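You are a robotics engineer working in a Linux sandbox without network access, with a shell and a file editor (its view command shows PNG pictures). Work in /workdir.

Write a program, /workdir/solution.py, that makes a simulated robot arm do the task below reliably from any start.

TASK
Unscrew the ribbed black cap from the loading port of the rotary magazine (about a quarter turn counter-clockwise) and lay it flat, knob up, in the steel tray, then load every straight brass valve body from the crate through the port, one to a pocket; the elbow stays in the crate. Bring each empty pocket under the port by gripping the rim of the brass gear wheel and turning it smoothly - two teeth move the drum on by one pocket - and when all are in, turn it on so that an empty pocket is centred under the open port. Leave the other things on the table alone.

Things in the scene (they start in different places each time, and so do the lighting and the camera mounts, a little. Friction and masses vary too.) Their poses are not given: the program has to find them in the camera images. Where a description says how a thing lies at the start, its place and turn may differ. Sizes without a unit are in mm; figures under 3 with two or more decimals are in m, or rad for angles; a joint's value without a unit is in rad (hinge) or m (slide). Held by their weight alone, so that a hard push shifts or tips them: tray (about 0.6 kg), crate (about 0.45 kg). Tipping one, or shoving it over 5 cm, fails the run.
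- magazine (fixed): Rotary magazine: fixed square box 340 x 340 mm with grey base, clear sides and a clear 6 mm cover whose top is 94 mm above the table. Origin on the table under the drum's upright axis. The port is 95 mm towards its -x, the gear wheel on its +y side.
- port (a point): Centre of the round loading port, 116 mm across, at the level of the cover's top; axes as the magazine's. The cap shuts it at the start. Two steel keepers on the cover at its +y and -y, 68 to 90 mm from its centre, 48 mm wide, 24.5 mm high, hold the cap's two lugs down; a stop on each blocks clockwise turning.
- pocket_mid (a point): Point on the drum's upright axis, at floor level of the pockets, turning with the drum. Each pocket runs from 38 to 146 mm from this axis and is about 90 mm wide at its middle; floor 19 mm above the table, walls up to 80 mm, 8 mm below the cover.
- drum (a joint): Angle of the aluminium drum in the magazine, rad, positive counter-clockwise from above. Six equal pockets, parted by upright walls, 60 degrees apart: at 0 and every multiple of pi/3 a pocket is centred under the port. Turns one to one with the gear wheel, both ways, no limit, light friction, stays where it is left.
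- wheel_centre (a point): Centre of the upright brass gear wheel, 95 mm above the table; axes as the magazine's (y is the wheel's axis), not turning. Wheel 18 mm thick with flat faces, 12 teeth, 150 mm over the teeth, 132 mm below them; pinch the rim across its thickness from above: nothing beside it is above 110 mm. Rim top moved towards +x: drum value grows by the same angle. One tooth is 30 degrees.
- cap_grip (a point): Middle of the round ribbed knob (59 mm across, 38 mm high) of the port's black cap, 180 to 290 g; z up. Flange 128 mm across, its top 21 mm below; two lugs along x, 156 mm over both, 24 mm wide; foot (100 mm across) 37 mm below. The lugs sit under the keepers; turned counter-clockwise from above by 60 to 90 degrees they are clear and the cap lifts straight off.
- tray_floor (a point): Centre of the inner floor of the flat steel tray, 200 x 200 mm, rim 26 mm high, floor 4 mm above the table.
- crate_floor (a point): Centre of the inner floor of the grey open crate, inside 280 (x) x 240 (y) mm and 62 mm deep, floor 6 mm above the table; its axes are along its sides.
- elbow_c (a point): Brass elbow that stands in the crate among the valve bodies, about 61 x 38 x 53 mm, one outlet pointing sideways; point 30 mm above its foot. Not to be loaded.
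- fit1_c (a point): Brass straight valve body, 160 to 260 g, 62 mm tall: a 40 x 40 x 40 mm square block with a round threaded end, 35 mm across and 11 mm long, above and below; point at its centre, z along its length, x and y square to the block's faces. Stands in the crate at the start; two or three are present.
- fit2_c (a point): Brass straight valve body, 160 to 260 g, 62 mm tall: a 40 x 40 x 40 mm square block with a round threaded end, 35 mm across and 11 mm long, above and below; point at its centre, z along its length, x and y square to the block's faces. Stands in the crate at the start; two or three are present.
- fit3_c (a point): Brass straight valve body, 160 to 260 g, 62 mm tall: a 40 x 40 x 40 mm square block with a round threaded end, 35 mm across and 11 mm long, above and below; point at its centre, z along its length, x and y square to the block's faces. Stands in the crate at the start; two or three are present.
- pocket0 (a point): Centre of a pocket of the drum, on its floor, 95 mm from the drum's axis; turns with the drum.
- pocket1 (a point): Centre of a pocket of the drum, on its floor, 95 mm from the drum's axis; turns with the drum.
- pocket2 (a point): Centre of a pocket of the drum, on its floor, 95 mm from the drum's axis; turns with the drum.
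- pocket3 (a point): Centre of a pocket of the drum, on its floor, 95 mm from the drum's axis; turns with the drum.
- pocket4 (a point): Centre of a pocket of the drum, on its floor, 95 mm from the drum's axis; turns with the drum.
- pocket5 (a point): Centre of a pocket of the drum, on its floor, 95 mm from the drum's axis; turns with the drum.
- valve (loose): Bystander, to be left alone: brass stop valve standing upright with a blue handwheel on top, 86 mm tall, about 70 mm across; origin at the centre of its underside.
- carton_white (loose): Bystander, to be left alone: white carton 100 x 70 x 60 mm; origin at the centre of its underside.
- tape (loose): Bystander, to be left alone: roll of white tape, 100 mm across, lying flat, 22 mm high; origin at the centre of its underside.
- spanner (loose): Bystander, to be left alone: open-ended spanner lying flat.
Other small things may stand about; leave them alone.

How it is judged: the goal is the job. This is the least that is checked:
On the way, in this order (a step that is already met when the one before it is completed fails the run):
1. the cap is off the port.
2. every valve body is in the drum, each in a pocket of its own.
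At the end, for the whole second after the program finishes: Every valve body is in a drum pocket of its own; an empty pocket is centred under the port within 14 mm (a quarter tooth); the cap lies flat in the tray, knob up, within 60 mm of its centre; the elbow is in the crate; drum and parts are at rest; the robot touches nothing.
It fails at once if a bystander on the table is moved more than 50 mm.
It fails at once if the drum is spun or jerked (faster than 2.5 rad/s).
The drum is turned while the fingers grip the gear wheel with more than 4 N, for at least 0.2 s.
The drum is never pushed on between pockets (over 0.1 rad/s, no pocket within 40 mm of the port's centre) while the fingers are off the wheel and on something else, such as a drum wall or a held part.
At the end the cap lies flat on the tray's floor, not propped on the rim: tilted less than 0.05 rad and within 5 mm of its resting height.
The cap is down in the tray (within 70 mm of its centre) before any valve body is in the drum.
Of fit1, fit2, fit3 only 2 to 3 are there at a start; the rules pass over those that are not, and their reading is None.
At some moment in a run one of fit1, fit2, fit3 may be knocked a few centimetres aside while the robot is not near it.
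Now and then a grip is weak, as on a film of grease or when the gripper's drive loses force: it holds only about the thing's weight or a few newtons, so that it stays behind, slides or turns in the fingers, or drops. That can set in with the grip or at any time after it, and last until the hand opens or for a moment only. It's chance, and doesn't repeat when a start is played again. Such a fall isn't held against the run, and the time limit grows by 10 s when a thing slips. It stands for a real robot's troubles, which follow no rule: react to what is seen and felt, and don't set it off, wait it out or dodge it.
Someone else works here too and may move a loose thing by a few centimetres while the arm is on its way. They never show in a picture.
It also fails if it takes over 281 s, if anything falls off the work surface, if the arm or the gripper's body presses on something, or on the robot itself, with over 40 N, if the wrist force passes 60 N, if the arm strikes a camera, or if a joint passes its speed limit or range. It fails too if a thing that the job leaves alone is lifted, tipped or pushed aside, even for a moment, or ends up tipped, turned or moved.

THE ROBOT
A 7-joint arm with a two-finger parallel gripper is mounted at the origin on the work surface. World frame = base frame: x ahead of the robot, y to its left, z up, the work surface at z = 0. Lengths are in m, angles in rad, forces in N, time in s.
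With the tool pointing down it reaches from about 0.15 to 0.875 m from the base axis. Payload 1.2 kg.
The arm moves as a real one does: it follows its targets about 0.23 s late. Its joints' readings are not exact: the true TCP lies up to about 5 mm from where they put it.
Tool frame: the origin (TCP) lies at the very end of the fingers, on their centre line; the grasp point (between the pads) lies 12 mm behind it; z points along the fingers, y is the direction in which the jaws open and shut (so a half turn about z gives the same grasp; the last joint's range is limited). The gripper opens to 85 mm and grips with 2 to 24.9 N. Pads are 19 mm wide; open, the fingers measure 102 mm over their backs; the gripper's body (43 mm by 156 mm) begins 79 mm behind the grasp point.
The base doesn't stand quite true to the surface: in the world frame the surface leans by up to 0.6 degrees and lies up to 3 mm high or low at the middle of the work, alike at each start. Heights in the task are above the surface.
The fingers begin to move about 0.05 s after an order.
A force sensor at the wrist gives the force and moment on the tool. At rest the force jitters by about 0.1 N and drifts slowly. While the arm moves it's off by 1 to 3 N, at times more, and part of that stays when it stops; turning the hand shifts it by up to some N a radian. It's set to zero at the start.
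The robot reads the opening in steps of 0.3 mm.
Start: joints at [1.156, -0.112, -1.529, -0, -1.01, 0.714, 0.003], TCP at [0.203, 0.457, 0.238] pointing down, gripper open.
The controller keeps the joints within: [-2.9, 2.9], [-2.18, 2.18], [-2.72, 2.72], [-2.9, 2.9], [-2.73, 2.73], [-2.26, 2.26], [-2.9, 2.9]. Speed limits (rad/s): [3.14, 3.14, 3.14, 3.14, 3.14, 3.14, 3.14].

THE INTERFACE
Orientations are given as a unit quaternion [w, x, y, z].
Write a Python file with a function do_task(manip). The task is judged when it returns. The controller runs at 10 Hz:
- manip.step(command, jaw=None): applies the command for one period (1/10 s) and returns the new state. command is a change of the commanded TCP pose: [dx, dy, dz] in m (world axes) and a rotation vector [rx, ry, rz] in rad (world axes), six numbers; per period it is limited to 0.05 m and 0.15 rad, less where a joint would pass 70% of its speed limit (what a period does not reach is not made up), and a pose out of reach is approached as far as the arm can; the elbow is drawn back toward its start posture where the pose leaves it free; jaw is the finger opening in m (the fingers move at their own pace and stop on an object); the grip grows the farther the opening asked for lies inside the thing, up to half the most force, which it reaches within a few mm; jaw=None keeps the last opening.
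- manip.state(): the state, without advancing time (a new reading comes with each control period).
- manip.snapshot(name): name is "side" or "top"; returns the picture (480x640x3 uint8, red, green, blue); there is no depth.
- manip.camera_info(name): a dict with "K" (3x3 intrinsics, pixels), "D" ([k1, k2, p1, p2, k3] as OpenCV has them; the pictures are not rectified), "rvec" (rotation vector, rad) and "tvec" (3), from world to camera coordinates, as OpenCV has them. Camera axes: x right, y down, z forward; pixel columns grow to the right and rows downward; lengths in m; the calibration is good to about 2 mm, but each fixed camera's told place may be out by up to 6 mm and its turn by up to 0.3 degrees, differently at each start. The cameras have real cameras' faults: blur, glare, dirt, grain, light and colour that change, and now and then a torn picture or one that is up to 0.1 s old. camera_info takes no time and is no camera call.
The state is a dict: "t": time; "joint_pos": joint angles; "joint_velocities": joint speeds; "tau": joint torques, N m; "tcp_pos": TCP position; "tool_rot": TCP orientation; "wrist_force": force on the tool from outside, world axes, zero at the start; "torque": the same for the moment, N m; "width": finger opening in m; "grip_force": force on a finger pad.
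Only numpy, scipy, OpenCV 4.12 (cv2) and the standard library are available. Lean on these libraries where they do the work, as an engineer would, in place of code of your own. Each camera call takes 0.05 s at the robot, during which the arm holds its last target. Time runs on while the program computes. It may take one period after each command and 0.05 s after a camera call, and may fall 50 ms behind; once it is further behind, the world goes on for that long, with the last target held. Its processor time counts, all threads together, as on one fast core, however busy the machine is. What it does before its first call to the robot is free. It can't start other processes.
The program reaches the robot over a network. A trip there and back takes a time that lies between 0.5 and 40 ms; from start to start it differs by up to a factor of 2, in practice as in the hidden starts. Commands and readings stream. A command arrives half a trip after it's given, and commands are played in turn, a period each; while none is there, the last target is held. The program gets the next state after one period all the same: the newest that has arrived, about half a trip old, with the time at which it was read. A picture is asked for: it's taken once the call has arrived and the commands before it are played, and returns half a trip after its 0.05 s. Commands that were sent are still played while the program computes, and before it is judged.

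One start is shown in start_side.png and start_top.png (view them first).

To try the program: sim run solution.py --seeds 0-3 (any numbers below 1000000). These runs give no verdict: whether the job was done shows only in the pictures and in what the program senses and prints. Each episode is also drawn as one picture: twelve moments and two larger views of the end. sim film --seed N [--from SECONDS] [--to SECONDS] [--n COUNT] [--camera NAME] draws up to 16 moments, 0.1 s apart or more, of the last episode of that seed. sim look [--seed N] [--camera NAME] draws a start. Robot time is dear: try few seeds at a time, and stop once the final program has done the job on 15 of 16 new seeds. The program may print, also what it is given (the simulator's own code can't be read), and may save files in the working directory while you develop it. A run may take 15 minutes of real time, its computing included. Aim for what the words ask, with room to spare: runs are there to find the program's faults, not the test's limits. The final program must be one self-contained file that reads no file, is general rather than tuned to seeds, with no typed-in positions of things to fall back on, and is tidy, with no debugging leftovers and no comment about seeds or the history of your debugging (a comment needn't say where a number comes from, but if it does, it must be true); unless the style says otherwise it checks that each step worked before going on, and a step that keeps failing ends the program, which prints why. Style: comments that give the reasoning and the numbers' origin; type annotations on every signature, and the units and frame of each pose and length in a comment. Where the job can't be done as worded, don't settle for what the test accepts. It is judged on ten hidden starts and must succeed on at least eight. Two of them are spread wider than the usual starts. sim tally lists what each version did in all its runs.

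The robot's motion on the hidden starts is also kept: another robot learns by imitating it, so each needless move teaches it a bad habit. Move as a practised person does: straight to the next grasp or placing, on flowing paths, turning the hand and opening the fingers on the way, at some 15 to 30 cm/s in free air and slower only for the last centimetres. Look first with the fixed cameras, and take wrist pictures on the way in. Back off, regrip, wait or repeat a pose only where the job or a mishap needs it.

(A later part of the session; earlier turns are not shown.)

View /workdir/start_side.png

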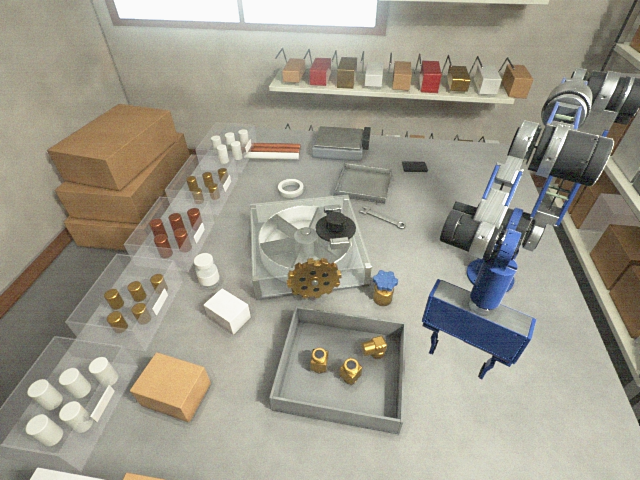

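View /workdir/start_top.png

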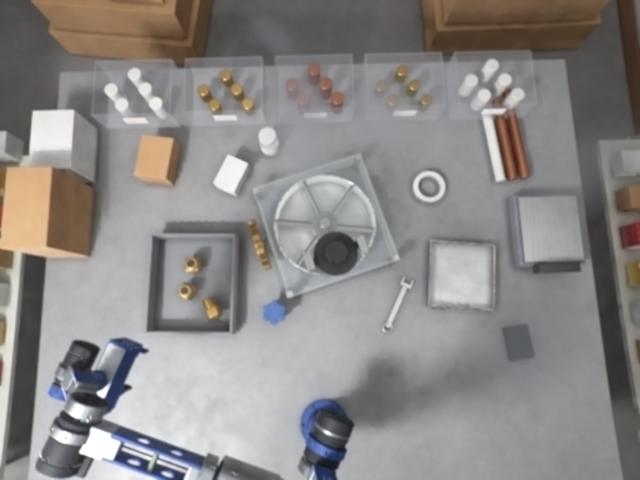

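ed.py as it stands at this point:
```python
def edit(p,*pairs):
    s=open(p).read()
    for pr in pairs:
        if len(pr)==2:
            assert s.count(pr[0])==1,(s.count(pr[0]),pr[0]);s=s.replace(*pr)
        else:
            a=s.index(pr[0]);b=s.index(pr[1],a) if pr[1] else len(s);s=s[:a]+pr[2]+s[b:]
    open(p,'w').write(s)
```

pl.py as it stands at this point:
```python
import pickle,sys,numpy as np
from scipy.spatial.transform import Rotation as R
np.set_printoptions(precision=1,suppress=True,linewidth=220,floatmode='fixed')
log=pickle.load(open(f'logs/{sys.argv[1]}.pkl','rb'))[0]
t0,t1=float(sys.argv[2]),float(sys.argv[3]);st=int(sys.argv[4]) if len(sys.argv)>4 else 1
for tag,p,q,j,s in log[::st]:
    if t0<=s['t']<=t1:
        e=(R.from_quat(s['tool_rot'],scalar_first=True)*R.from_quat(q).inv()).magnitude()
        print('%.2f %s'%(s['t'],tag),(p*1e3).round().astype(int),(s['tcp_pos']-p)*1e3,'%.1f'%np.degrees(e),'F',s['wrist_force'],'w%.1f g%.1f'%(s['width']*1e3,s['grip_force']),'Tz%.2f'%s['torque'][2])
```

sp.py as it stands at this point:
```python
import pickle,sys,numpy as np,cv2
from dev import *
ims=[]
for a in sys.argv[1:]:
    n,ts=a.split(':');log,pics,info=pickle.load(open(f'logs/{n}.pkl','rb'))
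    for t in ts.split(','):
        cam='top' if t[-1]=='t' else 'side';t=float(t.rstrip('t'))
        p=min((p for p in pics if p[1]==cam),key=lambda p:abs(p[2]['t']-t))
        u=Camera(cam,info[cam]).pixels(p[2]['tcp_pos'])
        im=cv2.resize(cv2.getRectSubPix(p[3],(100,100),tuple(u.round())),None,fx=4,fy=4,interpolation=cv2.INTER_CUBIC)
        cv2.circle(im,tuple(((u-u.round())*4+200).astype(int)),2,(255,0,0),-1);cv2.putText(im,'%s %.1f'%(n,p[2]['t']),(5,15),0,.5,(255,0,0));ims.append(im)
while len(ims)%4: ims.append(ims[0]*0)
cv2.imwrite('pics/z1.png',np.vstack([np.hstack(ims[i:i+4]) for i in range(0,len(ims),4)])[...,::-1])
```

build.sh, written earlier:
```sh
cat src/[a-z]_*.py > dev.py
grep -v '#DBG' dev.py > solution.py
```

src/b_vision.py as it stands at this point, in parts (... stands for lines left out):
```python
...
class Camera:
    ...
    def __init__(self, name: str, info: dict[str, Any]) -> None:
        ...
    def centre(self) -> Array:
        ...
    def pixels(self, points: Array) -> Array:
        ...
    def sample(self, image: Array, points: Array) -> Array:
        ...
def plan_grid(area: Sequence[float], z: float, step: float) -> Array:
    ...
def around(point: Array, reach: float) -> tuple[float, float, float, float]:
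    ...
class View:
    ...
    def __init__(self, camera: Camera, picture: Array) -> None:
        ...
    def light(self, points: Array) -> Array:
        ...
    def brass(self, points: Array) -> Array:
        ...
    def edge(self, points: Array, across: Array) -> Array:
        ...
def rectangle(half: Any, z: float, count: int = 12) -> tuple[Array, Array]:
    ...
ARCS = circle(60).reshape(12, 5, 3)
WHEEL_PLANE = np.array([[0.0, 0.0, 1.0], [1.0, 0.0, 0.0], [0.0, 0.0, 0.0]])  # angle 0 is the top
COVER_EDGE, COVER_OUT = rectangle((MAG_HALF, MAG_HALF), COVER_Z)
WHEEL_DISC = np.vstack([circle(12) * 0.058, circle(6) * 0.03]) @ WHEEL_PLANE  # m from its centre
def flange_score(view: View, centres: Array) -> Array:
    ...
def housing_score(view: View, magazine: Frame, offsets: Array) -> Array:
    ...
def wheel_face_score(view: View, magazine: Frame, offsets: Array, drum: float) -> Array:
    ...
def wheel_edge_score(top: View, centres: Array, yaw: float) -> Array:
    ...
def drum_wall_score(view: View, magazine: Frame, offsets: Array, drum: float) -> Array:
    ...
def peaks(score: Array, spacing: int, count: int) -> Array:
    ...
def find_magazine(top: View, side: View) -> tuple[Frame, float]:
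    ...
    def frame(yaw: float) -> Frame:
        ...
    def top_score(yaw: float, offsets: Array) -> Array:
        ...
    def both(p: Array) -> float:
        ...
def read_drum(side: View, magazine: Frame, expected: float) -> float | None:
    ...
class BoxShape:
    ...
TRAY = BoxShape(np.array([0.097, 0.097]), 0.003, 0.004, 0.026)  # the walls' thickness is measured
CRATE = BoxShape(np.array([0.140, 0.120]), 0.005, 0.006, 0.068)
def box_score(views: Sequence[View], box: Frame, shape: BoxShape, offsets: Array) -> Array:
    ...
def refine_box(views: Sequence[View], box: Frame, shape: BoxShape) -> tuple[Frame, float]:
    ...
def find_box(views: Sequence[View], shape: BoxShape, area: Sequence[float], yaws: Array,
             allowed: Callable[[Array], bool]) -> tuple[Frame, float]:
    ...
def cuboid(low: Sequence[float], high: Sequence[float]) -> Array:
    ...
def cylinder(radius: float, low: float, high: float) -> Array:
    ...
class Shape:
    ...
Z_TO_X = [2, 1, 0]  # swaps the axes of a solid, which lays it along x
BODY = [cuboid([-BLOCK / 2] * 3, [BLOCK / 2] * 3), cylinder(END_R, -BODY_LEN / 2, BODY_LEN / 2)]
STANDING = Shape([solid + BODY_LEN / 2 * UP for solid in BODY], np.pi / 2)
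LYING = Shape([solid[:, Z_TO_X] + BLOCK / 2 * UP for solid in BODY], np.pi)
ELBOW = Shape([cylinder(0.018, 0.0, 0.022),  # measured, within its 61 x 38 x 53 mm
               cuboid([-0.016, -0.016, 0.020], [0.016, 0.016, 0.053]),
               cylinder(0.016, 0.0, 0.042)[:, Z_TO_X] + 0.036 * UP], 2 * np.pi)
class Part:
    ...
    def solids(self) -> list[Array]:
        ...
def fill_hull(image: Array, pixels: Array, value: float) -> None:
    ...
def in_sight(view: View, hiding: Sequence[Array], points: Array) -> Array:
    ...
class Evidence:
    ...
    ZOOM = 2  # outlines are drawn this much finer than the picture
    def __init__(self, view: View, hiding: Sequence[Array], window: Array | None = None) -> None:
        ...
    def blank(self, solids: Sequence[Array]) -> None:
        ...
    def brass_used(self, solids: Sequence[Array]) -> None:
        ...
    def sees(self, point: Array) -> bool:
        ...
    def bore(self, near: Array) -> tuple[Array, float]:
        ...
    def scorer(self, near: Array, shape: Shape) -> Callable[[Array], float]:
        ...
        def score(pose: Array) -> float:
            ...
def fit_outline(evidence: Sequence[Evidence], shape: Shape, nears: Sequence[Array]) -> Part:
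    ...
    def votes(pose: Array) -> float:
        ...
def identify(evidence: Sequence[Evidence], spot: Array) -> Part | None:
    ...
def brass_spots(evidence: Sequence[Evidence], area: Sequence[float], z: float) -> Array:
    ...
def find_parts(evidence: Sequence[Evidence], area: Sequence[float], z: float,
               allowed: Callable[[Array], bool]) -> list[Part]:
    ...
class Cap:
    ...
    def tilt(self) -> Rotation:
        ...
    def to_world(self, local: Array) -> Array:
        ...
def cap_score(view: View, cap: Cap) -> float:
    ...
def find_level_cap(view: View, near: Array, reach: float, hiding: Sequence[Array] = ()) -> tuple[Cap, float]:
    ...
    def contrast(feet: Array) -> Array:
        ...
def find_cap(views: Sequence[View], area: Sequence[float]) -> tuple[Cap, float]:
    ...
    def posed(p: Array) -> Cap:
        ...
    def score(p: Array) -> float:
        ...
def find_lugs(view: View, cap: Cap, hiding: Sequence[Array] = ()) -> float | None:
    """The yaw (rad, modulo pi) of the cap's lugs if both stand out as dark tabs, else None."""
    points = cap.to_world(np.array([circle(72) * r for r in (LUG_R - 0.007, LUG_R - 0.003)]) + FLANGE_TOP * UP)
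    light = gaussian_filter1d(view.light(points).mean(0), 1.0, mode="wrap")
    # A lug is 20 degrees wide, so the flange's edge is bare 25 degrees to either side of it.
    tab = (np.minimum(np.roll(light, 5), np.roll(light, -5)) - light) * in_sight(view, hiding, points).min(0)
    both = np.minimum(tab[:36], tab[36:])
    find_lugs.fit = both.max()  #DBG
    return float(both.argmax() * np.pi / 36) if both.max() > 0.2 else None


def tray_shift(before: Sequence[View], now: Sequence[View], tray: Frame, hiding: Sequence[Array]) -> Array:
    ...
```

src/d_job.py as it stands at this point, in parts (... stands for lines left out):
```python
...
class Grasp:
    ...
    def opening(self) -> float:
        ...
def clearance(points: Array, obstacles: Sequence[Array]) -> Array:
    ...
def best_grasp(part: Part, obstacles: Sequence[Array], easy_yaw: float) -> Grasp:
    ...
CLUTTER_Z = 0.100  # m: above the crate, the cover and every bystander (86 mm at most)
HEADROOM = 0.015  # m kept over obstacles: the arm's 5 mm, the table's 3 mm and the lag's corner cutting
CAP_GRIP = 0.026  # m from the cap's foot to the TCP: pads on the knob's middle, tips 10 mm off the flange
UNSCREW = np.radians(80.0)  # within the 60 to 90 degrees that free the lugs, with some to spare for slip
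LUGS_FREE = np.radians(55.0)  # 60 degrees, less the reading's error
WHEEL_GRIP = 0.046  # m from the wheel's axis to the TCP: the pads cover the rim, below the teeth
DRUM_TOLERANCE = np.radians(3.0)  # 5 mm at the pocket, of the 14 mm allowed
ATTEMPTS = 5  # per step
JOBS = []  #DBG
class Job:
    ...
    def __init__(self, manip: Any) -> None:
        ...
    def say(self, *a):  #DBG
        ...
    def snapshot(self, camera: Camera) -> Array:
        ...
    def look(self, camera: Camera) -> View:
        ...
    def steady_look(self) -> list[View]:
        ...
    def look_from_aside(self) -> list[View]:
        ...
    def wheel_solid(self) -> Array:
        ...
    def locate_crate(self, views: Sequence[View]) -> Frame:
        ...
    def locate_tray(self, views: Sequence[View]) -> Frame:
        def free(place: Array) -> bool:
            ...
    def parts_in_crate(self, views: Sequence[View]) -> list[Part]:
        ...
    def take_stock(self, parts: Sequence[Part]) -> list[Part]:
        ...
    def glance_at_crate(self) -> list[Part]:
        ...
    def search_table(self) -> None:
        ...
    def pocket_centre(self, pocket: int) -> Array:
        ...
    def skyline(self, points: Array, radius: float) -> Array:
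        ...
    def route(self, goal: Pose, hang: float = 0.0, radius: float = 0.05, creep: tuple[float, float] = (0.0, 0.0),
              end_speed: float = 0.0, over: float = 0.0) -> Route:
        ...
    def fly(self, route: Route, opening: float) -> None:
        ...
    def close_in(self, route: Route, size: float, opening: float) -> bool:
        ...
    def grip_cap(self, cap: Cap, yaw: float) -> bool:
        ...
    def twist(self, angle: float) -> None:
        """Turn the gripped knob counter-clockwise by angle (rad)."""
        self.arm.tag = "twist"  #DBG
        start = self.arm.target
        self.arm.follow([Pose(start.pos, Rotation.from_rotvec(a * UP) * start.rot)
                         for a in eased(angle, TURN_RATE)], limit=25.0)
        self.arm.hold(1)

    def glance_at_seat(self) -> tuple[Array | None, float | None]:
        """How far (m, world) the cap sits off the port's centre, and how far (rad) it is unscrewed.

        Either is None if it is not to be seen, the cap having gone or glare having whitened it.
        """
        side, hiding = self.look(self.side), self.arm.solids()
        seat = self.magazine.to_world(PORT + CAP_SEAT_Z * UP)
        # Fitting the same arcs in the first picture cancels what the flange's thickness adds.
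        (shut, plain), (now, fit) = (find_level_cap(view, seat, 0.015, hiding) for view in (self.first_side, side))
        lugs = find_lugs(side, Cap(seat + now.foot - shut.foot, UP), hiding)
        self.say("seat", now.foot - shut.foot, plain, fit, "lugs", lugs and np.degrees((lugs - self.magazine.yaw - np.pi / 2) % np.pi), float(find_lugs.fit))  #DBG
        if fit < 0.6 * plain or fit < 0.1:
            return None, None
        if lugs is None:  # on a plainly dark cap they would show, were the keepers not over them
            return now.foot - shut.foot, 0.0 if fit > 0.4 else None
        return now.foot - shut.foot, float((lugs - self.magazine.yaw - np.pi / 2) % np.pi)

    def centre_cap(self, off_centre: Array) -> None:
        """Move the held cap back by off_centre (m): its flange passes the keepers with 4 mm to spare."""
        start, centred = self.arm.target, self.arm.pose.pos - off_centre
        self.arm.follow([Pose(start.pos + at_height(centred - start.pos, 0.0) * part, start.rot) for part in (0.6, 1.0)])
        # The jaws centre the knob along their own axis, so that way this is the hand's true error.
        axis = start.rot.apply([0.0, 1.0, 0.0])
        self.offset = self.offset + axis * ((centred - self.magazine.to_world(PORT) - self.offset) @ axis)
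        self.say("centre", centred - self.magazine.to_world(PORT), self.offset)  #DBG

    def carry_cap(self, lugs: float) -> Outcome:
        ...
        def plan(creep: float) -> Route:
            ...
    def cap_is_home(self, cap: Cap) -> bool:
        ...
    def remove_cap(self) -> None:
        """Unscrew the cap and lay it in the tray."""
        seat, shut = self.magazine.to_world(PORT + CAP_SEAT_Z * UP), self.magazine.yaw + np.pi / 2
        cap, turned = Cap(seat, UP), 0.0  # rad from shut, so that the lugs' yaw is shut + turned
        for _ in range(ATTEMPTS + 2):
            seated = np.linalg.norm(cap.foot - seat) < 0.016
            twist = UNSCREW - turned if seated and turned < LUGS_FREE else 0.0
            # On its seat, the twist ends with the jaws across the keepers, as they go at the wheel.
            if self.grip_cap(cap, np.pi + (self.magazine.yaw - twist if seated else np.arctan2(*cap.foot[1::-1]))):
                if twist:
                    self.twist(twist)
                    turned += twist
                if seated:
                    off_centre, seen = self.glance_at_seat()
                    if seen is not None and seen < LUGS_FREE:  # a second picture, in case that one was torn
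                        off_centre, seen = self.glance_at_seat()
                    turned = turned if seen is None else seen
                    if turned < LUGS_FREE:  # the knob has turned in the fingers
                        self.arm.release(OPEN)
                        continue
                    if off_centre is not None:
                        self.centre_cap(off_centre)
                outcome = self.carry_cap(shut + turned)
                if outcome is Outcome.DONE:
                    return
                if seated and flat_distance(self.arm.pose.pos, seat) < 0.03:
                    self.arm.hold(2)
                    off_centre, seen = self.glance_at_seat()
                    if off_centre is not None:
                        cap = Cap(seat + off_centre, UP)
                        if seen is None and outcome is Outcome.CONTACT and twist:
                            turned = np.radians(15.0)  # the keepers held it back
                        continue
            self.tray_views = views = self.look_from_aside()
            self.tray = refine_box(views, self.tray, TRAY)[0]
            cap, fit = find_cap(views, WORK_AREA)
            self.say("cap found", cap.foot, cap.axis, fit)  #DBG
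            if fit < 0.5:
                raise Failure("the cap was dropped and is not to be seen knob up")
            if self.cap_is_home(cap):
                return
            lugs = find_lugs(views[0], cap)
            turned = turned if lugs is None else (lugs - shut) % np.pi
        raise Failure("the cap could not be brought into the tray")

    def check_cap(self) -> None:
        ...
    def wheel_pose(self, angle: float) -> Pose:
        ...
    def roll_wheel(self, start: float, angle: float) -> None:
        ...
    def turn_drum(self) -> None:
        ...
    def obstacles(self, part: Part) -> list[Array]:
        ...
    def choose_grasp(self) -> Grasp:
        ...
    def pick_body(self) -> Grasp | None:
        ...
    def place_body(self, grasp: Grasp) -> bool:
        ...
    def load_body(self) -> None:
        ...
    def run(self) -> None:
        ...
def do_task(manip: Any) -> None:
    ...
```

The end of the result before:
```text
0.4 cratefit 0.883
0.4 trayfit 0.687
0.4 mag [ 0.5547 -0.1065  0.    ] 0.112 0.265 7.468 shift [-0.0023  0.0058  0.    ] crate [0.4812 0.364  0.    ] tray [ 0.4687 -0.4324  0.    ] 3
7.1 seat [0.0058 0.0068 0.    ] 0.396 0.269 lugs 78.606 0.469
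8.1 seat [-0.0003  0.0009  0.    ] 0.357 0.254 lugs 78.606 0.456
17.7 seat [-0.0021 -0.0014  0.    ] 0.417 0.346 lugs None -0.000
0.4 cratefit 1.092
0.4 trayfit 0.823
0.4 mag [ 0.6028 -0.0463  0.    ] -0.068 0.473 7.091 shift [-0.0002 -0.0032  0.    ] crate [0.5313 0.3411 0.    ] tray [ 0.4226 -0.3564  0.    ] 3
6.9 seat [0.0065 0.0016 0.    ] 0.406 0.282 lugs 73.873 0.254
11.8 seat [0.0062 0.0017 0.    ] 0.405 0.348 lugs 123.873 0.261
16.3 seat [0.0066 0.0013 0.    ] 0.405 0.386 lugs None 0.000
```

```bash
cd /workdir; python3 - <<'E'
from ed import edit
edit('src/b_vision.py',("both.max() > 0.2 else","both.max() > 0.12 else"))
edit('src/d_job.py',
("    def glance_at_seat(self) ->","    def glance_at_seat(self, turned: float) ->"),
("        Either is None if it is not to be seen, the cap having gone or glare having whitened it.","        turned (rad) is what is expected. Either answer is None if the picture does not tell."),
("        lugs = find_lugs(side, Cap(seat + now.foot - shut.foot, UP), hiding)\n","        off_centre, shut_yaw = now.foot - shut.foot, self.magazine.yaw + np.pi / 2\n        lugs = find_lugs(side, Cap(seat + off_centre, UP), hiding)\n"),
("        if lugs is None:  # on a plainly","    def centre_cap",'''        if lugs is not None:
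            return off_centre, float((lugs - shut_yaw) % np.pi)
        # Unless glare has whitened the cap or the hand hides them, the lugs are under the keepers.
        ends = circle(2, shut_yaw + turned)
        flange, tips = (seat + off_centre + FLANGE_TOP * UP + ends * r for r in (FLANGE_R - 0.01, LUG_R))
        plainly_absent = side.light(flange).max() < -0.4 < side.light(tips - ends * 0.006).min()
        return off_centre, 0.0 if plainly_absent and in_sight(side, hiding, tips).min() > 0.5 else None

'''))
s=open('src/d_job.py').read().replace("self.glance_at_seat()","self.glance_at_seat(turned)");open('src/d_job.py','w').write(s)
E
sh build.sh; time sim run dev.py --seeds 3-6 | tee out1.txt | grep -v "grip 0.0.. 12\|seen\| mid \|fit 0\|fit 1"
```

```text
seed 3: ran (47.54 s, 0.47 s of it while the program computed)
  peaks (forces smoothed over 0.04 s; joint_speed as a share of its limit): {'wrist_N': 13.11, 'joint_speed': 0.34}; upsets: ['tray was moved 25 mm at 11.0 s', 'fit3 knocked at 34.5 s']
  printed:
    0.8 mag [ 0.6197 -0.0604  0.    ] 0.440 -0.445 7.029 shift [ 0.0002 -0.0007  0.    ] crate [0.4078 0.3287 0.    ] tray [ 0.5645 -0.4543  0.    ] 2
    7.2 seat [ 0.0034 -0.0047  0.    ] 0.341 0.233 lugs 79.775 0.466
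    7.3 centre [-0.0018  0.0046  0.1135] [-0.002   0.0042 -0.    ]
    8.2 cap down Outcome.CONTACT 0.113
    8.6 seat [ 0.0002 -0.0012  0.    ] 0.311 0.231 lugs 79.775 0.538
    9.6 seat [ 0.0013 -0.0042  0.    ] 0.311 0.182 lugs 79.775 0.448
    11.9 tray [-0.014   0.0229  0.    ] (np.float32(7.6436625), np.float32(0.22684422), array([-12,  24]))
    14.0 cap down Outcome.DONE -0.001
    18.3 offset 1.863
    19.7 drum -1.291 0.723
    20.0 cap check [ 0.0003 -0.0003  0.004 ] 0.227
    20.0 grasp [0.4161 0.2774 0.006 ] 200.124 0.040 0.032 True
    21.6 last [(array([-0.0007,  0.0002,  0.    ]), -2)] 2 2
    27.1 body down Outcome.CONTACT 0.001 0.040
    30.3 offset 2.160
    32.5 drum 60.412 0.710
    32.8 grasp [0.5005 0.2675 0.006 ] 178.030 0.040 0.021 True
    34.2 last [(array([0.0001, 0.0001, 0.    ]), 0)] 1 1
    39.5 body down Outcome.CONTACT 0.001 0.040
    42.7 offset 2.137
    44.9 drum 118.184 0.717
    45.9 left 0 118.490
    done: 2 valve bodies loaded, an empty pocket under the port
    log 21ba5
seed 4: ran (46.47 s, 0.46 s of it while the program computed)
  peaks (forces smoothed over 0.04 s; joint_speed as a share of its limit): {'wrist_N': 9.73, 'joint_speed': 0.34}
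  printed:
    0.8 mag [ 0.5358 -0.0907  0.    ] 0.119 -0.289 6.989 shift [-0.0032 -0.0014  0.    ] crate [0.5914 0.2766 0.    ] tray [ 0.5794 -0.4382  0.    ] 2
    7.5 seat [0.0047 0.0046 0.    ] 0.436 0.316 lugs 73.197 0.424
    7.7 centre [-0.0039 -0.0048  0.1134] [ 0.0006 -0.0045  0.    ]
    10.0 tray [0. 0. 0.] (np.float32(5.1616354), np.float32(5.1616354), array([0, 0]))
    11.5 cap down Outcome.DONE 0.002
    15.9 offset -5.080
    17.2 drum -0.467 0.730
    17.4 cap check [ 0.0066 -0.0034  0.004 ] 0.242
    17.5 grasp [0.51   0.2914 0.006 ] 200.342 0.040 0.028 True
    18.9 last [(array([ 0.0007, -0.0005,  0.    ]), -2)] 2 2
    24.5 body down Outcome.CONTACT 0.000 0.040
    27.7 offset -5.074
    29.9 drum 59.742 0.684
    30.2 grasp [0.5707 0.2223 0.006 ] 274.300 0.040 0.053 True
    32.6 last [(array([ 0.0013, -0.0054,  0.    ]), -1)] 1 1
    34.5 grip 0.042 11.803
    38.5 body down Outcome.CONTACT 0.000 0.042
    41.6 offset -5.065
    43.9 drum 119.908 0.692
    44.9 left 0 118.720
    done: 2 valve bodies loaded, an empty pocket under the port
    log 2f8b6
seed 5: ran (48.89 s, 0.47 s of it while the program computed)
  peaks (forces smoothed over 0.04 s; joint_speed as a share of its limit): {'wrist_N': 9.74, 'joint_speed': 0.37}
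  printed:
    0.8 mag [ 0.5767 -0.0731  0.    ] -0.511 0.426 6.313 shift [-0.0001  0.0003  0.    ] crate [0.486  0.3895 0.    ] tray [ 0.4077 -0.4005  0.    ] 2
    8.2 seat [0.0043 0.0009 0.    ] 0.276 0.246 lugs None 0.015
    8.4 centre [-0.0042 -0.0002  0.1134] [-0.0012 -0.0022  0.    ]
    10.8 tray [0. 0. 0.] (np.float32(8.503678), np.float32(8.503678), array([0, 0]))
    12.3 cap down Outcome.DONE 0.002
    16.9 offset -3.430
    18.4 drum 1.298 0.389
    18.6 cap check [ 0.0036 -0.0029  0.004 ] 0.249
    18.7 grasp [0.4086 0.3296 0.006 ] 160.598 0.040 0.032 True
    20.6 last [(array([0.0007, 0.0005, 0.    ]), -3)] 2 2
    22.2 grip 0.045 10.931
    26.1 body down Outcome.CONTACT 0.001 0.045
    29.4 offset -3.695
    31.6 drum 56.937 0.477
    31.6 drum 56.947 0.468
    32.4 drum 60.067 0.475
    32.6 grasp [0.5516 0.4512 0.006 ] 197.250 0.040 0.029 True
    34.9 last [(array([0.0001, 0.    , 0.    ]), 0)] 1 1
    40.9 body down Outcome.CONTACT 0.001 0.041
    44.1 offset -3.690
    46.3 drum 117.518 0.462
    47.3 left 0 117.820
    done: 2 valve bodies loaded, an empty pocket under the port
    log bba87
seed 6: ran (49.45 s, 0.41 s of it while the program computed)
  peaks (forces smoothed over 0.04 s; joint_speed as a share of its limit): {'wrist_N': 6.67, 'joint_speed': 0.34}; upsets: ['fit2 knocked at 29.0 s']
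  printed:
    0.7 mag [0.6193 0.0121 0.    ] 0.211 -0.498 7.554 shift [-0.0013 -0.0006  0.    ] crate [0.4127 0.4054 0.    ] tray [ 0.4913 -0.4085  0.    ] 2
    7.3 seat [0.0051 0.0075 0.    ] 0.403 0.306 lugs 0.000 0.598
    7.5 centre [-0.0033 -0.0037  0.1136] [ 0.0007 -0.0031  0.    ]
    10.0 tray [0. 0. 0.] (np.float32(4.992221), np.float32(4.992221), array([0, 0]))
    11.5 cap down Outcome.DONE 0.002
    16.2 offset -3.008
    17.6 drum -1.240 0.835
    17.9 cap check [ 0.0082 -0.0023  0.004 ] 0.306
    17.9 grasp [0.4323 0.3936 0.006 ] 243.817 0.040 0.026 True
    19.7 last [(array([ 0.0004, -0.001 ,  0.    ]), -1)] 2 2
    21.3 grip 0.043 11.423
    21.8 body down Outcome.LOST 0.015 0.040
    27.7 body down Outcome.CONTACT 0.001 0.040
    31.0 offset -3.073
    33.2 drum 59.140 0.799
    33.5 grasp [0.3977 0.4764 0.006 ] 224.964 0.040 0.019 True
    35.5 last [(array([-0.0002, -0.0001,  0.    ]), 7)] 1 1
    41.3 body down Outcome.CONTACT 0.002 0.040
    44.6 offset -3.076
    46.8 drum 120.009 0.800
    47.8 left 0 120.224
    done: 2 valve bodies loaded, an empty pocket under the port
    log 06977
seed 3 drawn, picture: /workdir/pics/film_23_3.png
seed 4 drawn, picture: /workdir/pics/film_23_4.png
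seed 5 drawn, picture: /workdir/pics/film_23_5.png
seed 6 drawn, picture: /workdir/pics/film_23_6.png
4 run

real	4m15.571s
user	0m0.076s
sys	0m0.012s
```

```bash
cd /workdir; python3 pl.py 21ba5 6.8 10.4 | cut -c1-110;echo; python3 pl.py 2f8b6 7.2 9 | cut -c1-110; echo; python3 pl.py 2f8b6 26 33.6 | cut -c1-110; python3 sp.py 21ba5:7.2,8.6,9.6,11.9,11.9t 2f8b6:32.6 bba87:8.2,20.6
```

View /workdir/pics/z1.png

```text
6.80 twist [534 -99 114] [ 1.0 -1.6 -0.6] 8.4 F [-0.4 -0.3  3.6] w58.7 g12.4 Tz-0.06
6.90 twist [534 -99 114] [ 1.0 -1.6 -0.6] 6.5 F [-0.4 -0.2  3.6] w58.7 g12.4 Tz-0.06
7.00 twist [534 -99 114] [ 1.1 -1.6 -0.6] 4.2 F [-0.3 -0.4  4.1] w58.7 g12.4 Tz-0.06
7.10 twist [534 -99 114] [ 1.2 -1.6 -0.6] 2.2 F [-0.3 -0.4  3.9] w58.7 g12.4 Tz-0.07
7.25 twist [533 -97 114] [ 2.6 -3.4 -0.6] 0.8 F [ 0.1 -0.7  4.0] w58.7 g12.4 Tz-0.08
7.35 twist [532 -96 114] [ 3.4 -4.4 -0.6] 0.5 F [ 0.3 -1.3  3.4] w58.7 g12.5 Tz-0.03
7.45 totray [532 -96 117] [ 2.5 -3.4 -3.9] 0.4 F [ 0.4 -0.8  2.7] w58.7 g12.4 Tz-0.00
7.55 totray [532 -96 123] [ 0.3 -2.2 -9.6] 0.3 F [ 0.6 -0.9 -0.6] w58.7 g12.4 Tz0.00
7.65 totray [532 -96 129] [ -2.3   1.8 -14.8] 0.6 F [ 0.3  0.8 -2.1] w58.7 g12.4 Tz0.00
7.75 totray [532 -96 135] [ -4.6   4.2 -18.6] 0.9 F [-0.3 -0.1 -3.0] w58.7 g12.4 Tz0.00
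7.85 totray [532 -96 146] [ -2.8   4.6 -22.5] 0.8 F [-1.0  0.8 -8.6] w58.7 g12.4 Tz0.01
7.95 totray [532 -96 158] [ -4.4   4.5 -30.5] 0.9 F [ -0.2   1.4 -13.5] w59.2 g12.8 Tz-0.04
8.05 totray [527 -91 125] [ 0.2 -1.4 11.9] 0.9 F [-0.2 -1.5 -3.7] w60.5 g12.1 Tz0.01
8.15 totray [527 -91 125] [ 5.5 -4.0 17.5] 0.5 F [ 0.0 -0.4 -1.7] w60.5 g12.2 Tz-0.02
8.25 totray [527 -91 125] [ 4.9 -5.4 13.4] 0.7 F [-0.3 -0.5 -0.4] w63.3 g0.0 Tz-0.00
8.35 totray [527 -91 125] [ 3.3 -4.1  8.2] 0.6 F [ 0.1 -1.0 -0.2] w74.6 g0.0 Tz0.00
8.45 totray [527 -91 125] [ 1.2 -1.6  4.7] 0.2 F [-0.1 -0.4 -0.4] w83.2 g0.0 Tz-0.01
8.55 totray [527 -91 125] [0.7 0.1 2.7] 0.1 F [ 0.2 -0.2 -0.6] w84.4 g0.0 Tz-0.01
8.71 tocap [528 -92 123] [-0.2  2.8  3.5] 0.5 F [-0.1 -0.3 -0.4] w84.7 g0.0 Tz-0.02
8.81 tocap [529 -94 119] [-1.4  4.1  6.0] 0.5 F [-0.1 -0.4 -0.1] w84.7 g0.0 Tz0.01
8.91 tocap [531 -97 114] [-2.8  5.6  7.8] 0.3 F [-0.2 -0.3 -0.3] w84.7 g0.0 Tz-0.01
9.01 tocap [532 -98 111] [-2.7  5.0  6.7] 0.2 F [ 0.3 -0.4 -0.4] w84.7 g0.0 Tz0.00
9.11 tocap [532 -98 111] [-1.5  2.6  3.3] 0.1 F [ 0.2 -0.1 -0.6] w84.7 g0.0 Tz-0.00
9.21 tocap [532 -98 111] [-0.4  0.3  1.2] 0.1 F [-0.3 -0.2 -0.2] w84.7 g0.0 Tz0.01
9.31 tocap [532 -98 111] [ 0.3 -2.0  0.2] 0.3 F [-0.2 -0.3 -0.1] w81.9 g0.0 Tz0.00
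9.41 tocap [532 -98 111] [ 0.2 -2.5 -0.2] 0.3 F [-0.2 -0.4 -0.6] w70.6 g0.0 Tz0.00
9.51 tocap [532 -98 111] [-0.2 -1.5 -0.4] 0.2 F [ 0.0 -1.0  0.1] w58.7 g12.5 Tz-0.03
9.66 totray [532 -98 114] [-0.2 -1.2 -3.7] 0.2 F [ 0.0 -0.5  0.3] w58.7 g12.4 Tz-0.01
9.76 totray [532 -98 120] [-0.2 -1.2 -9.6] 0.2 F [ 0.1 -0.4  0.4] w58.7 g12.4 Tz-0.02
9.86 totray [532 -98 126] [ -2.2  -0.8 -15.2] 0.4 F [-0.2 -0.6 -2.3] w58.7 g12.4 Tz0.01
9.96 totray [532 -98 132] [ -4.8   0.3 -18.1] 0.9 F [-0.7 -0.3 -2.8] w58.7 g12.4 Tz-0.01
10.06 totray [532 -98 144] [ -1.4  -0.0 -22.4] 0.4 F [-0.2  0.2 -2.9] w58.7 g12.4 Tz-0.01
10.16 totray [532 -98 157] [ -0.7   0.0 -26.3] 0.2 F [-0.0 -0.4 -2.8] w58.7 g12.4 Tz0.01
10.26 totray [ 532 -100  165] [ -1.2   2.4 -23.0] 0.2 F [ 0.1 -0.9 -2.1] w58.7 g12.4 Tz-0.00
10.36 totray [ 533 -111  172] [ -1.1  12.9 -19.3] 0.8 F [-0.3 -0.6 -2.4] w58.7 g12.4 Tz-0.00

7.28 twist [ 442 -100  114] [ 0.3 -1.5 -0.6] 6.4 F [-0.2  0.8  4.1] w58.7 g12.4 Tz-0.05
7.38 twist [ 442 -100  114] [ 0.3 -1.6 -0.6] 4.1 F [-0.4  0.7  3.6] w58.7 g12.4 Tz-0.05
7.47 twist [ 442 -100  114] [ 0.4 -1.7 -0.6] 2.2 F [-0.4  0.8  3.8] w58.7 g12.4 Tz-0.05
7.62 twist [ 439 -104  114] [ 2.9  2.0 -0.6] 0.7 F [-0.1  0.8  3.6] w58.7 g12.4 Tz-0.07
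7.72 twist [ 438 -107  114] [ 4.6  4.5 -0.5] 0.3 F [-0.1  1.0  3.7] w58.7 g12.4 Tz-0.03
7.83 totray [ 438 -107  117] [ 4.5  4.4 -3.8] 0.4 F [0.9 0.6 2.6] w58.7 g12.4 Tz-0.01
7.92 totray [ 437 -107  123] [ 2.3  4.4 -9.5] 0.7 F [ 0.8  1.1 -0.6] w58.7 g12.4 Tz0.03
8.03 totray [ 437 -107  129] [ -2.1   4.1 -15.0] 0.7 F [ 0.2  0.8 -2.2] w58.7 g12.4 Tz-0.01
8.12 totray [ 437 -107  136] [ -5.5   2.7 -18.4] 1.0 F [-0.5  0.5 -3.0] w58.7 g12.4 Tz-0.00
8.22 totray [ 437 -107  147] [ -2.7  -0.0 -22.5] 0.4 F [ 0.5  0.7 -2.4] w58.7 g12.4 Tz0.00
8.32 totray [ 437 -107  159] [ -1.2  -1.6 -25.1] 0.3 F [ 0.2  0.9 -2.4] w58.7 g12.4 Tz0.00
8.43 totray [ 439 -110  166] [ -3.2   2.6 -21.7] 0.3 F [-0.7  0.6 -2.4] w58.7 g12.4 Tz0.02
8.53 totray [ 444 -122  173] [ -6.2  14.2 -18.5] 1.1 F [-0.8  0.2 -2.9] w58.7 g12.4 Tz0.01
8.62 totray [ 452 -141  179] [-11.2  28.9 -14.4] 2.5 F [-0.6  0.5 -2.2] w58.7 g12.4 Tz0.00
8.72 totray [ 462 -166  183] [-17.0  42.2 -11.5] 3.6 F [-0.3  1.6 -2.1] w58.7 g12.4 Tz0.00
8.82 totray [ 473 -191  186] [-20.3  50.6  -8.5] 4.7 F [ 0.0  1.5 -2.3] w58.7 g12.4 Tz0.01
8.93 totray [ 484 -217  188] [-21.9  55.1  -5.4] 5.6 F [ 0.1  1.7 -1.9] w58.7 g12.4 Tz0.02

26.04 towheel [423  46 210] [  4.1 -60.0   0.2] 11.4 F [0.9 0.0 0.7] w54.9 g0.0 Tz0.01
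26.14 towheel [425  69 204] [ -0.8 -57.0   7.5] 10.8 F [-0.2  1.4  0.6] w54.9 g0.0 Tz0.01
26.24 towheel [430  84 196] [ -5.8 -47.2  13.3] 9.3 F [-0.5  1.0  0.1] w54.9 g0.0 Tz0.01
26.34 towheel [436  90 188] [-11.1 -31.0  17.0] 6.8 F [-1.2  0.6 -1.4] w54.9 g0.0 Tz-0.00
26.44 towheel [445  92 177] [-16.8 -17.6  23.6] 3.7 F [-2.0  0.7  0.7] w54.9 g0.0 Tz0.03
26.54 towheel [457  93 162] [-22.1  -9.4  30.1] 1.8 F [-0.3  0.6 -0.5] w54.9 g0.0 Tz0.02
26.64 towheel [466  94 152] [-20.5  -4.6  30.9] 0.5 F [0.2 0.7 0.1] w54.9 g0.0 Tz0.02
26.74 towheel [470  95 146] [-15.6  -2.3  21.6] 0.4 F [ 0.5  0.5 -0.4] w54.9 g0.0 Tz-0.01
26.84 towheel [474  95 142] [-12.8  -1.3  14.2] 0.4 F [ 0.2  0.6 -0.7] w54.9 g0.0 Tz0.02
26.94 towheel [478  96 137] [-10.5  -0.9  11.6] 0.2 F [-0.3  0.6 -0.5] w54.9 g0.0 Tz0.01
27.04 towheel [482  96 133] [-9.4 -0.9 10.2] 0.1 F [-0.2  0.7 -0.2] w54.9 g0.0 Tz0.01
27.14 towheel [484  96 130] [-7.2 -0.8  7.8] 0.1 F [-0.4  1.1 -0.5] w54.9 g0.0 Tz0.01
27.24 towheel [484  96 130] [-4.0 -0.8  3.8] 0.1 F [-0.2  0.6 -0.2] w54.9 g0.0 Tz0.02
27.34 towheel [484  96 130] [-1.9 -1.1  1.4] 0.1 F [ 0.2  0.7 -0.2] w54.9 g0.0 Tz0.01
27.44 towheel [484  96 130] [-0.7 -1.7  0.4] 0.2 F [-0.2  0.6 -0.3] w52.2 g0.0 Tz0.01
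27.54 towheel [484  96 130] [-0.0 -2.4 -0.1] 0.3 F [-0.0  0.6 -0.1] w40.8 g0.0 Tz0.00
27.64 towheel [484  96 130] [ 0.2 -2.3 -0.3] 0.3 F [-0.2  0.5 -0.2] w28.2 g0.0 Tz0.02
27.74 towheel [484  96 130] [-0.0  0.0 -0.4] 0.2 F [ 2.2 -2.4 -1.5] w17.9 g12.5 Tz-0.60
27.84 roll [484  96 131] [-0.4 -0.1 -0.8] 0.6 F [-3.0 -0.3  3.4] w17.9 g12.5 Tz-0.22
27.94 roll [485  96 131] [-1.3 -0.2 -1.6] 1.9 F [-6.0 -0.4  6.3] w17.9 g12.5 Tz-0.20
28.04 roll [487  97 132] [-2.5 -0.3 -2.4] 3.5 F [-6.1 -0.5  5.9] w17.9 g12.5 Tz-0.23
28.14 roll [489  97 134] [-3.7 -0.5 -3.1] 5.2 F [-6.0 -0.2  6.3] w17.9 g12.5 Tz-0.23
28.24 roll [491  97 135] [-4.9 -0.6 -3.5] 6.8 F [-6.0 -0.2  6.7] w17.9 g12.5 Tz-0.19
28.34 roll [494  98 137] [-6.0 -0.7 -3.7] 8.1 F [-5.5 -0.8  7.0] w17.9 g12.5 Tz-0.18
28.44 roll [498  98 138] [-7.0 -0.9 -3.6] 9.2 F [-5.0  0.3  6.6] w17.9 g12.5 Tz-0.18
28.54 roll [501  98 139] [-7.8 -1.0 -3.2] 10.1 F [-5.0  0.3  6.5] w17.9 g12.5 Tz-0.18
28.64 roll [505  99 140] [-8.4 -1.0 -2.6] 10.7 F [-4.7 -0.1  7.7] w17.9 g12.5 Tz-0.17
28.74 roll [509  99 141] [-8.8 -1.1 -1.8] 11.0 F [-3.8 -0.3  7.3] w17.9 g12.5 Tz-0.18
28.89 roll [513 100 141] [-7.4 -0.9 -0.7] 9.2 F [-4.1  0.7  7.7] w17.9 g12.5 Tz-0.19
28.99 roll [517 100 141] [-7.8 -1.0 -0.0] 9.8 F [-3.3  0.9  7.3] w17.9 g12.5 Tz-0.18
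29.09 roll [520 101 140] [-7.6 -1.0  0.7] 9.8 F [-2.8  0.6  8.0] w17.9 g12.5 Tz-0.21
29.19 roll [523 101 140] [-7.0 -0.9  1.2] 9.3 F [-2.8  0.8  8.5] w17.9 g12.5 Tz-0.23
29.29 roll [526 101 139] [-6.1 -0.8  1.6] 8.3 F [-2.0  0.1  8.8] w17.9 g12.5 Tz-0.24
29.39 roll [527 102 139] [-4.9 -0.7  1.7] 7.0 F [-1.4  1.1  9.3] w17.9 g12.5 Tz-0.25
29.49 roll [529 102 138] [-3.5 -0.5  1.5] 5.5 F [-1.1  1.1  8.8] w17.9 g12.5 Tz-0.27
29.59 roll [529 102 138] [-2.0 -0.3  1.2] 3.6 F [-1.0  1.0  9.7] w17.9 g12.5 Tz-0.29
29.69 roll [529 102 138] [-0.7 -0.2  0.8] 2.0 F [-0.2  1.0  9.6] w17.9 g12.5 Tz-0.31
29.79 roll [529 102 138] [ 0.0 -0.1  0.6] 1.1 F [-0.2  1.1  9.4] w17.9 g12.5 Tz-0.30
29.89 roll [529 102 138] [ 0.4 -0.0  0.4] 0.7 F [-0.3  0.9  9.2] w17.9 g12.5 Tz-0.32
30.04 roll [529 102 138] [ 3.7  0.5 -2.0] 0.9 F [ 1.6  0.7 -0.8] w20.9 g0.0 Tz-0.01
30.14 roll [529 102 138] [ 0.7 -0.3 -3.0] 0.3 F [-0.9  0.6  0.0] w32.0 g0.0 Tz-0.01
30.29 tobody [530 102 141] [-1.4 -0.5 -6.3] 0.1 F [ 0.3  0.7 -0.2] w50.9 g0.0 Tz0.01
30.39 tobody [534 102 151] [ -4.5  -0.7 -13.6] 0.1 F [ 0.2  0.8 -0.7] w54.4 g0.0 Tz0.00
30.49 tobody [540 103 167] [ -8.5  -1.1 -24.0] 0.1 F [ 0.2  1.2 -0.3] w54.9 g0.0 Tz0.02
30.59 tobody [545 104 181] [-10.1  -1.3 -28.6] 0.0 F [0.3 0.4 0.4] w54.9 g0.0 Tz0.00
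30.69 tobody [548 105 190] [ -8.6  -2.0 -24.9] 0.1 F [-0.3  0.8 -0.1] w57.7 g0.0 Tz0.01
30.79 tobody [551 110 196] [ -7.0  -6.3 -19.4] 1.3 F [0.1 0.2 0.9] w67.5 g0.0 Tz0.00
30.89 tobody [554 117 199] [ -5.9 -11.5 -14.3] 3.3 F [ 0.2 -0.3  0.3] w69.8 g0.0 Tz0.01
30.99 tobody [556 125 202] [ -5.6 -14.8 -10.2] 5.4 F [-0.2  0.5 -0.4] w70.1 g0.0 Tz0.00
31.09 tobody [558 133 203] [ -5.0 -16.6  -6.9] 7.5 F [ 0.5  0.4 -0.2] w70.1 g0.0 Tz0.01
31.19 tobody [559 141 203] [ -4.7 -17.6  -4.3] 9.3 F [0.6 0.0 0.8] w70.1 g0.0 Tz0.00
31.29 tobody [561 149 203] [ -4.6 -18.1  -3.6] 11.0 F [-0.2 -0.0  0.7] w70.1 g0.0 Tz0.01
31.39 tobody [562 158 201] [ -3.1 -17.9  -1.3] 12.4 F [-0.1  0.1  0.1] w70.1 g0.0 Tz0.01
31.49 tobody [564 166 199] [ -2.1 -17.5   1.6] 13.4 F [-0.0  0.3  0.1] w70.1 g0.0 Tz-0.00
31.59 tobody [565 173 196] [ -1.8 -17.0   3.5] 14.2 F [ 0.1 -0.1 -0.5] w70.1 g0.0 Tz0.01
31.69 tobody [566 181 193] [ -1.6 -16.5   5.2] 14.7 F [-0.3  0.5  0.8] w70.1 g0.0 Tz-0.01
31.79 tobody [567 188 188] [ -1.5 -15.5   7.0] 14.8 F [-0.4  0.4 -0.1] w70.1 g0.0 Tz0.00
31.89 tobody [568 195 183] [ -1.5 -14.0   8.8] 14.6 F [ 0.4  0.4 -0.6] w70.1 g0.0 Tz0.00
31.99 tobody [569 200 177] [ -1.7 -11.7  10.6] 13.9 F [ 0.7 -0.7  0.2] w70.1 g0.0 Tz-0.02
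32.09 tobody [570 205 170] [-2.0 -8.9 12.3] 12.7 F [-0.1 -0.4  0.2] w70.1 g0.0 Tz0.00
32.19 tobody [570 210 163] [-1.7 -7.5 13.9] 11.7 F [ 0.3  0.3 -0.2] w70.1 g0.0 Tz-0.00
32.29 tobody [571 213 155] [-1.4 -5.6 15.2] 10.3 F [ 0.4 -0.2  0.0] w70.1 g0.0 Tz-0.02
32.39 tobody [571 215 147] [-1.3 -3.6 16.3] 8.7 F [ 0.3 -0.1 -0.0] w70.1 g0.0 Tz-0.00
32.49 tobody [571 217 139] [-1.0 -1.7 17.1] 6.7 F [-0.2 -0.3 -0.3] w70.1 g0.0 Tz-0.00
32.59 tobody [571 217 131] [-0.8  0.2 17.6] 4.4 F [-0.6 -0.1  0.3] w70.1 g0.0 Tz0.00
32.75 tobody [571 217 121] [-0.6  2.3 15.8] 1.3 F [0.5 0.2 0.6] w70.1 g0.0 Tz-0.01
32.85 tobody [571 217 104] [-0.2  2.8 25.0] 0.4 F [-0.3  0.1  0.2] w70.1 g0.0 Tz0.00
32.95 tobody [571 217  84] [ 0.0  2.3 36.4] 0.1 F [-0.3 -0.7  0.3] w70.1 g0.0 Tz-0.01
33.05 tobody [571 217  69] [ 0.3  1.5 36.6] 0.1 F [ 0.2 -0.4  0.2] w70.1 g0.0 Tz-0.01
33.15 tobody [571 217  61] [ 0.1  0.2 28.1] 0.0 F [ 0.5 -0.1 -0.3] w70.1 g0.0 Tz-0.01
33.25 tobody [571 217  55] [ 0.3 -1.5 20.2] 0.1 F [ 0.8 -0.4  0.0] w70.1 g0.0 Tz-0.00
33.35 tobody [571 217  49] [ 0.9 -3.0 16.0] 0.3 F [ 0.7 -0.7  0.1] w70.1 g0.0 Tz0.01
33.45 tobody [571 217  43] [ 0.6 -1.7 14.1] 0.2 F [ 0.4 -0.4  0.3] w70.1 g0.0 Tz-0.00
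33.55 tobody [571 217  37] [ 0.6 -1.2 13.3] 0.1 F [ 0.1  0.3 -0.1] w70.1 g0.0 Tz-0.01
```

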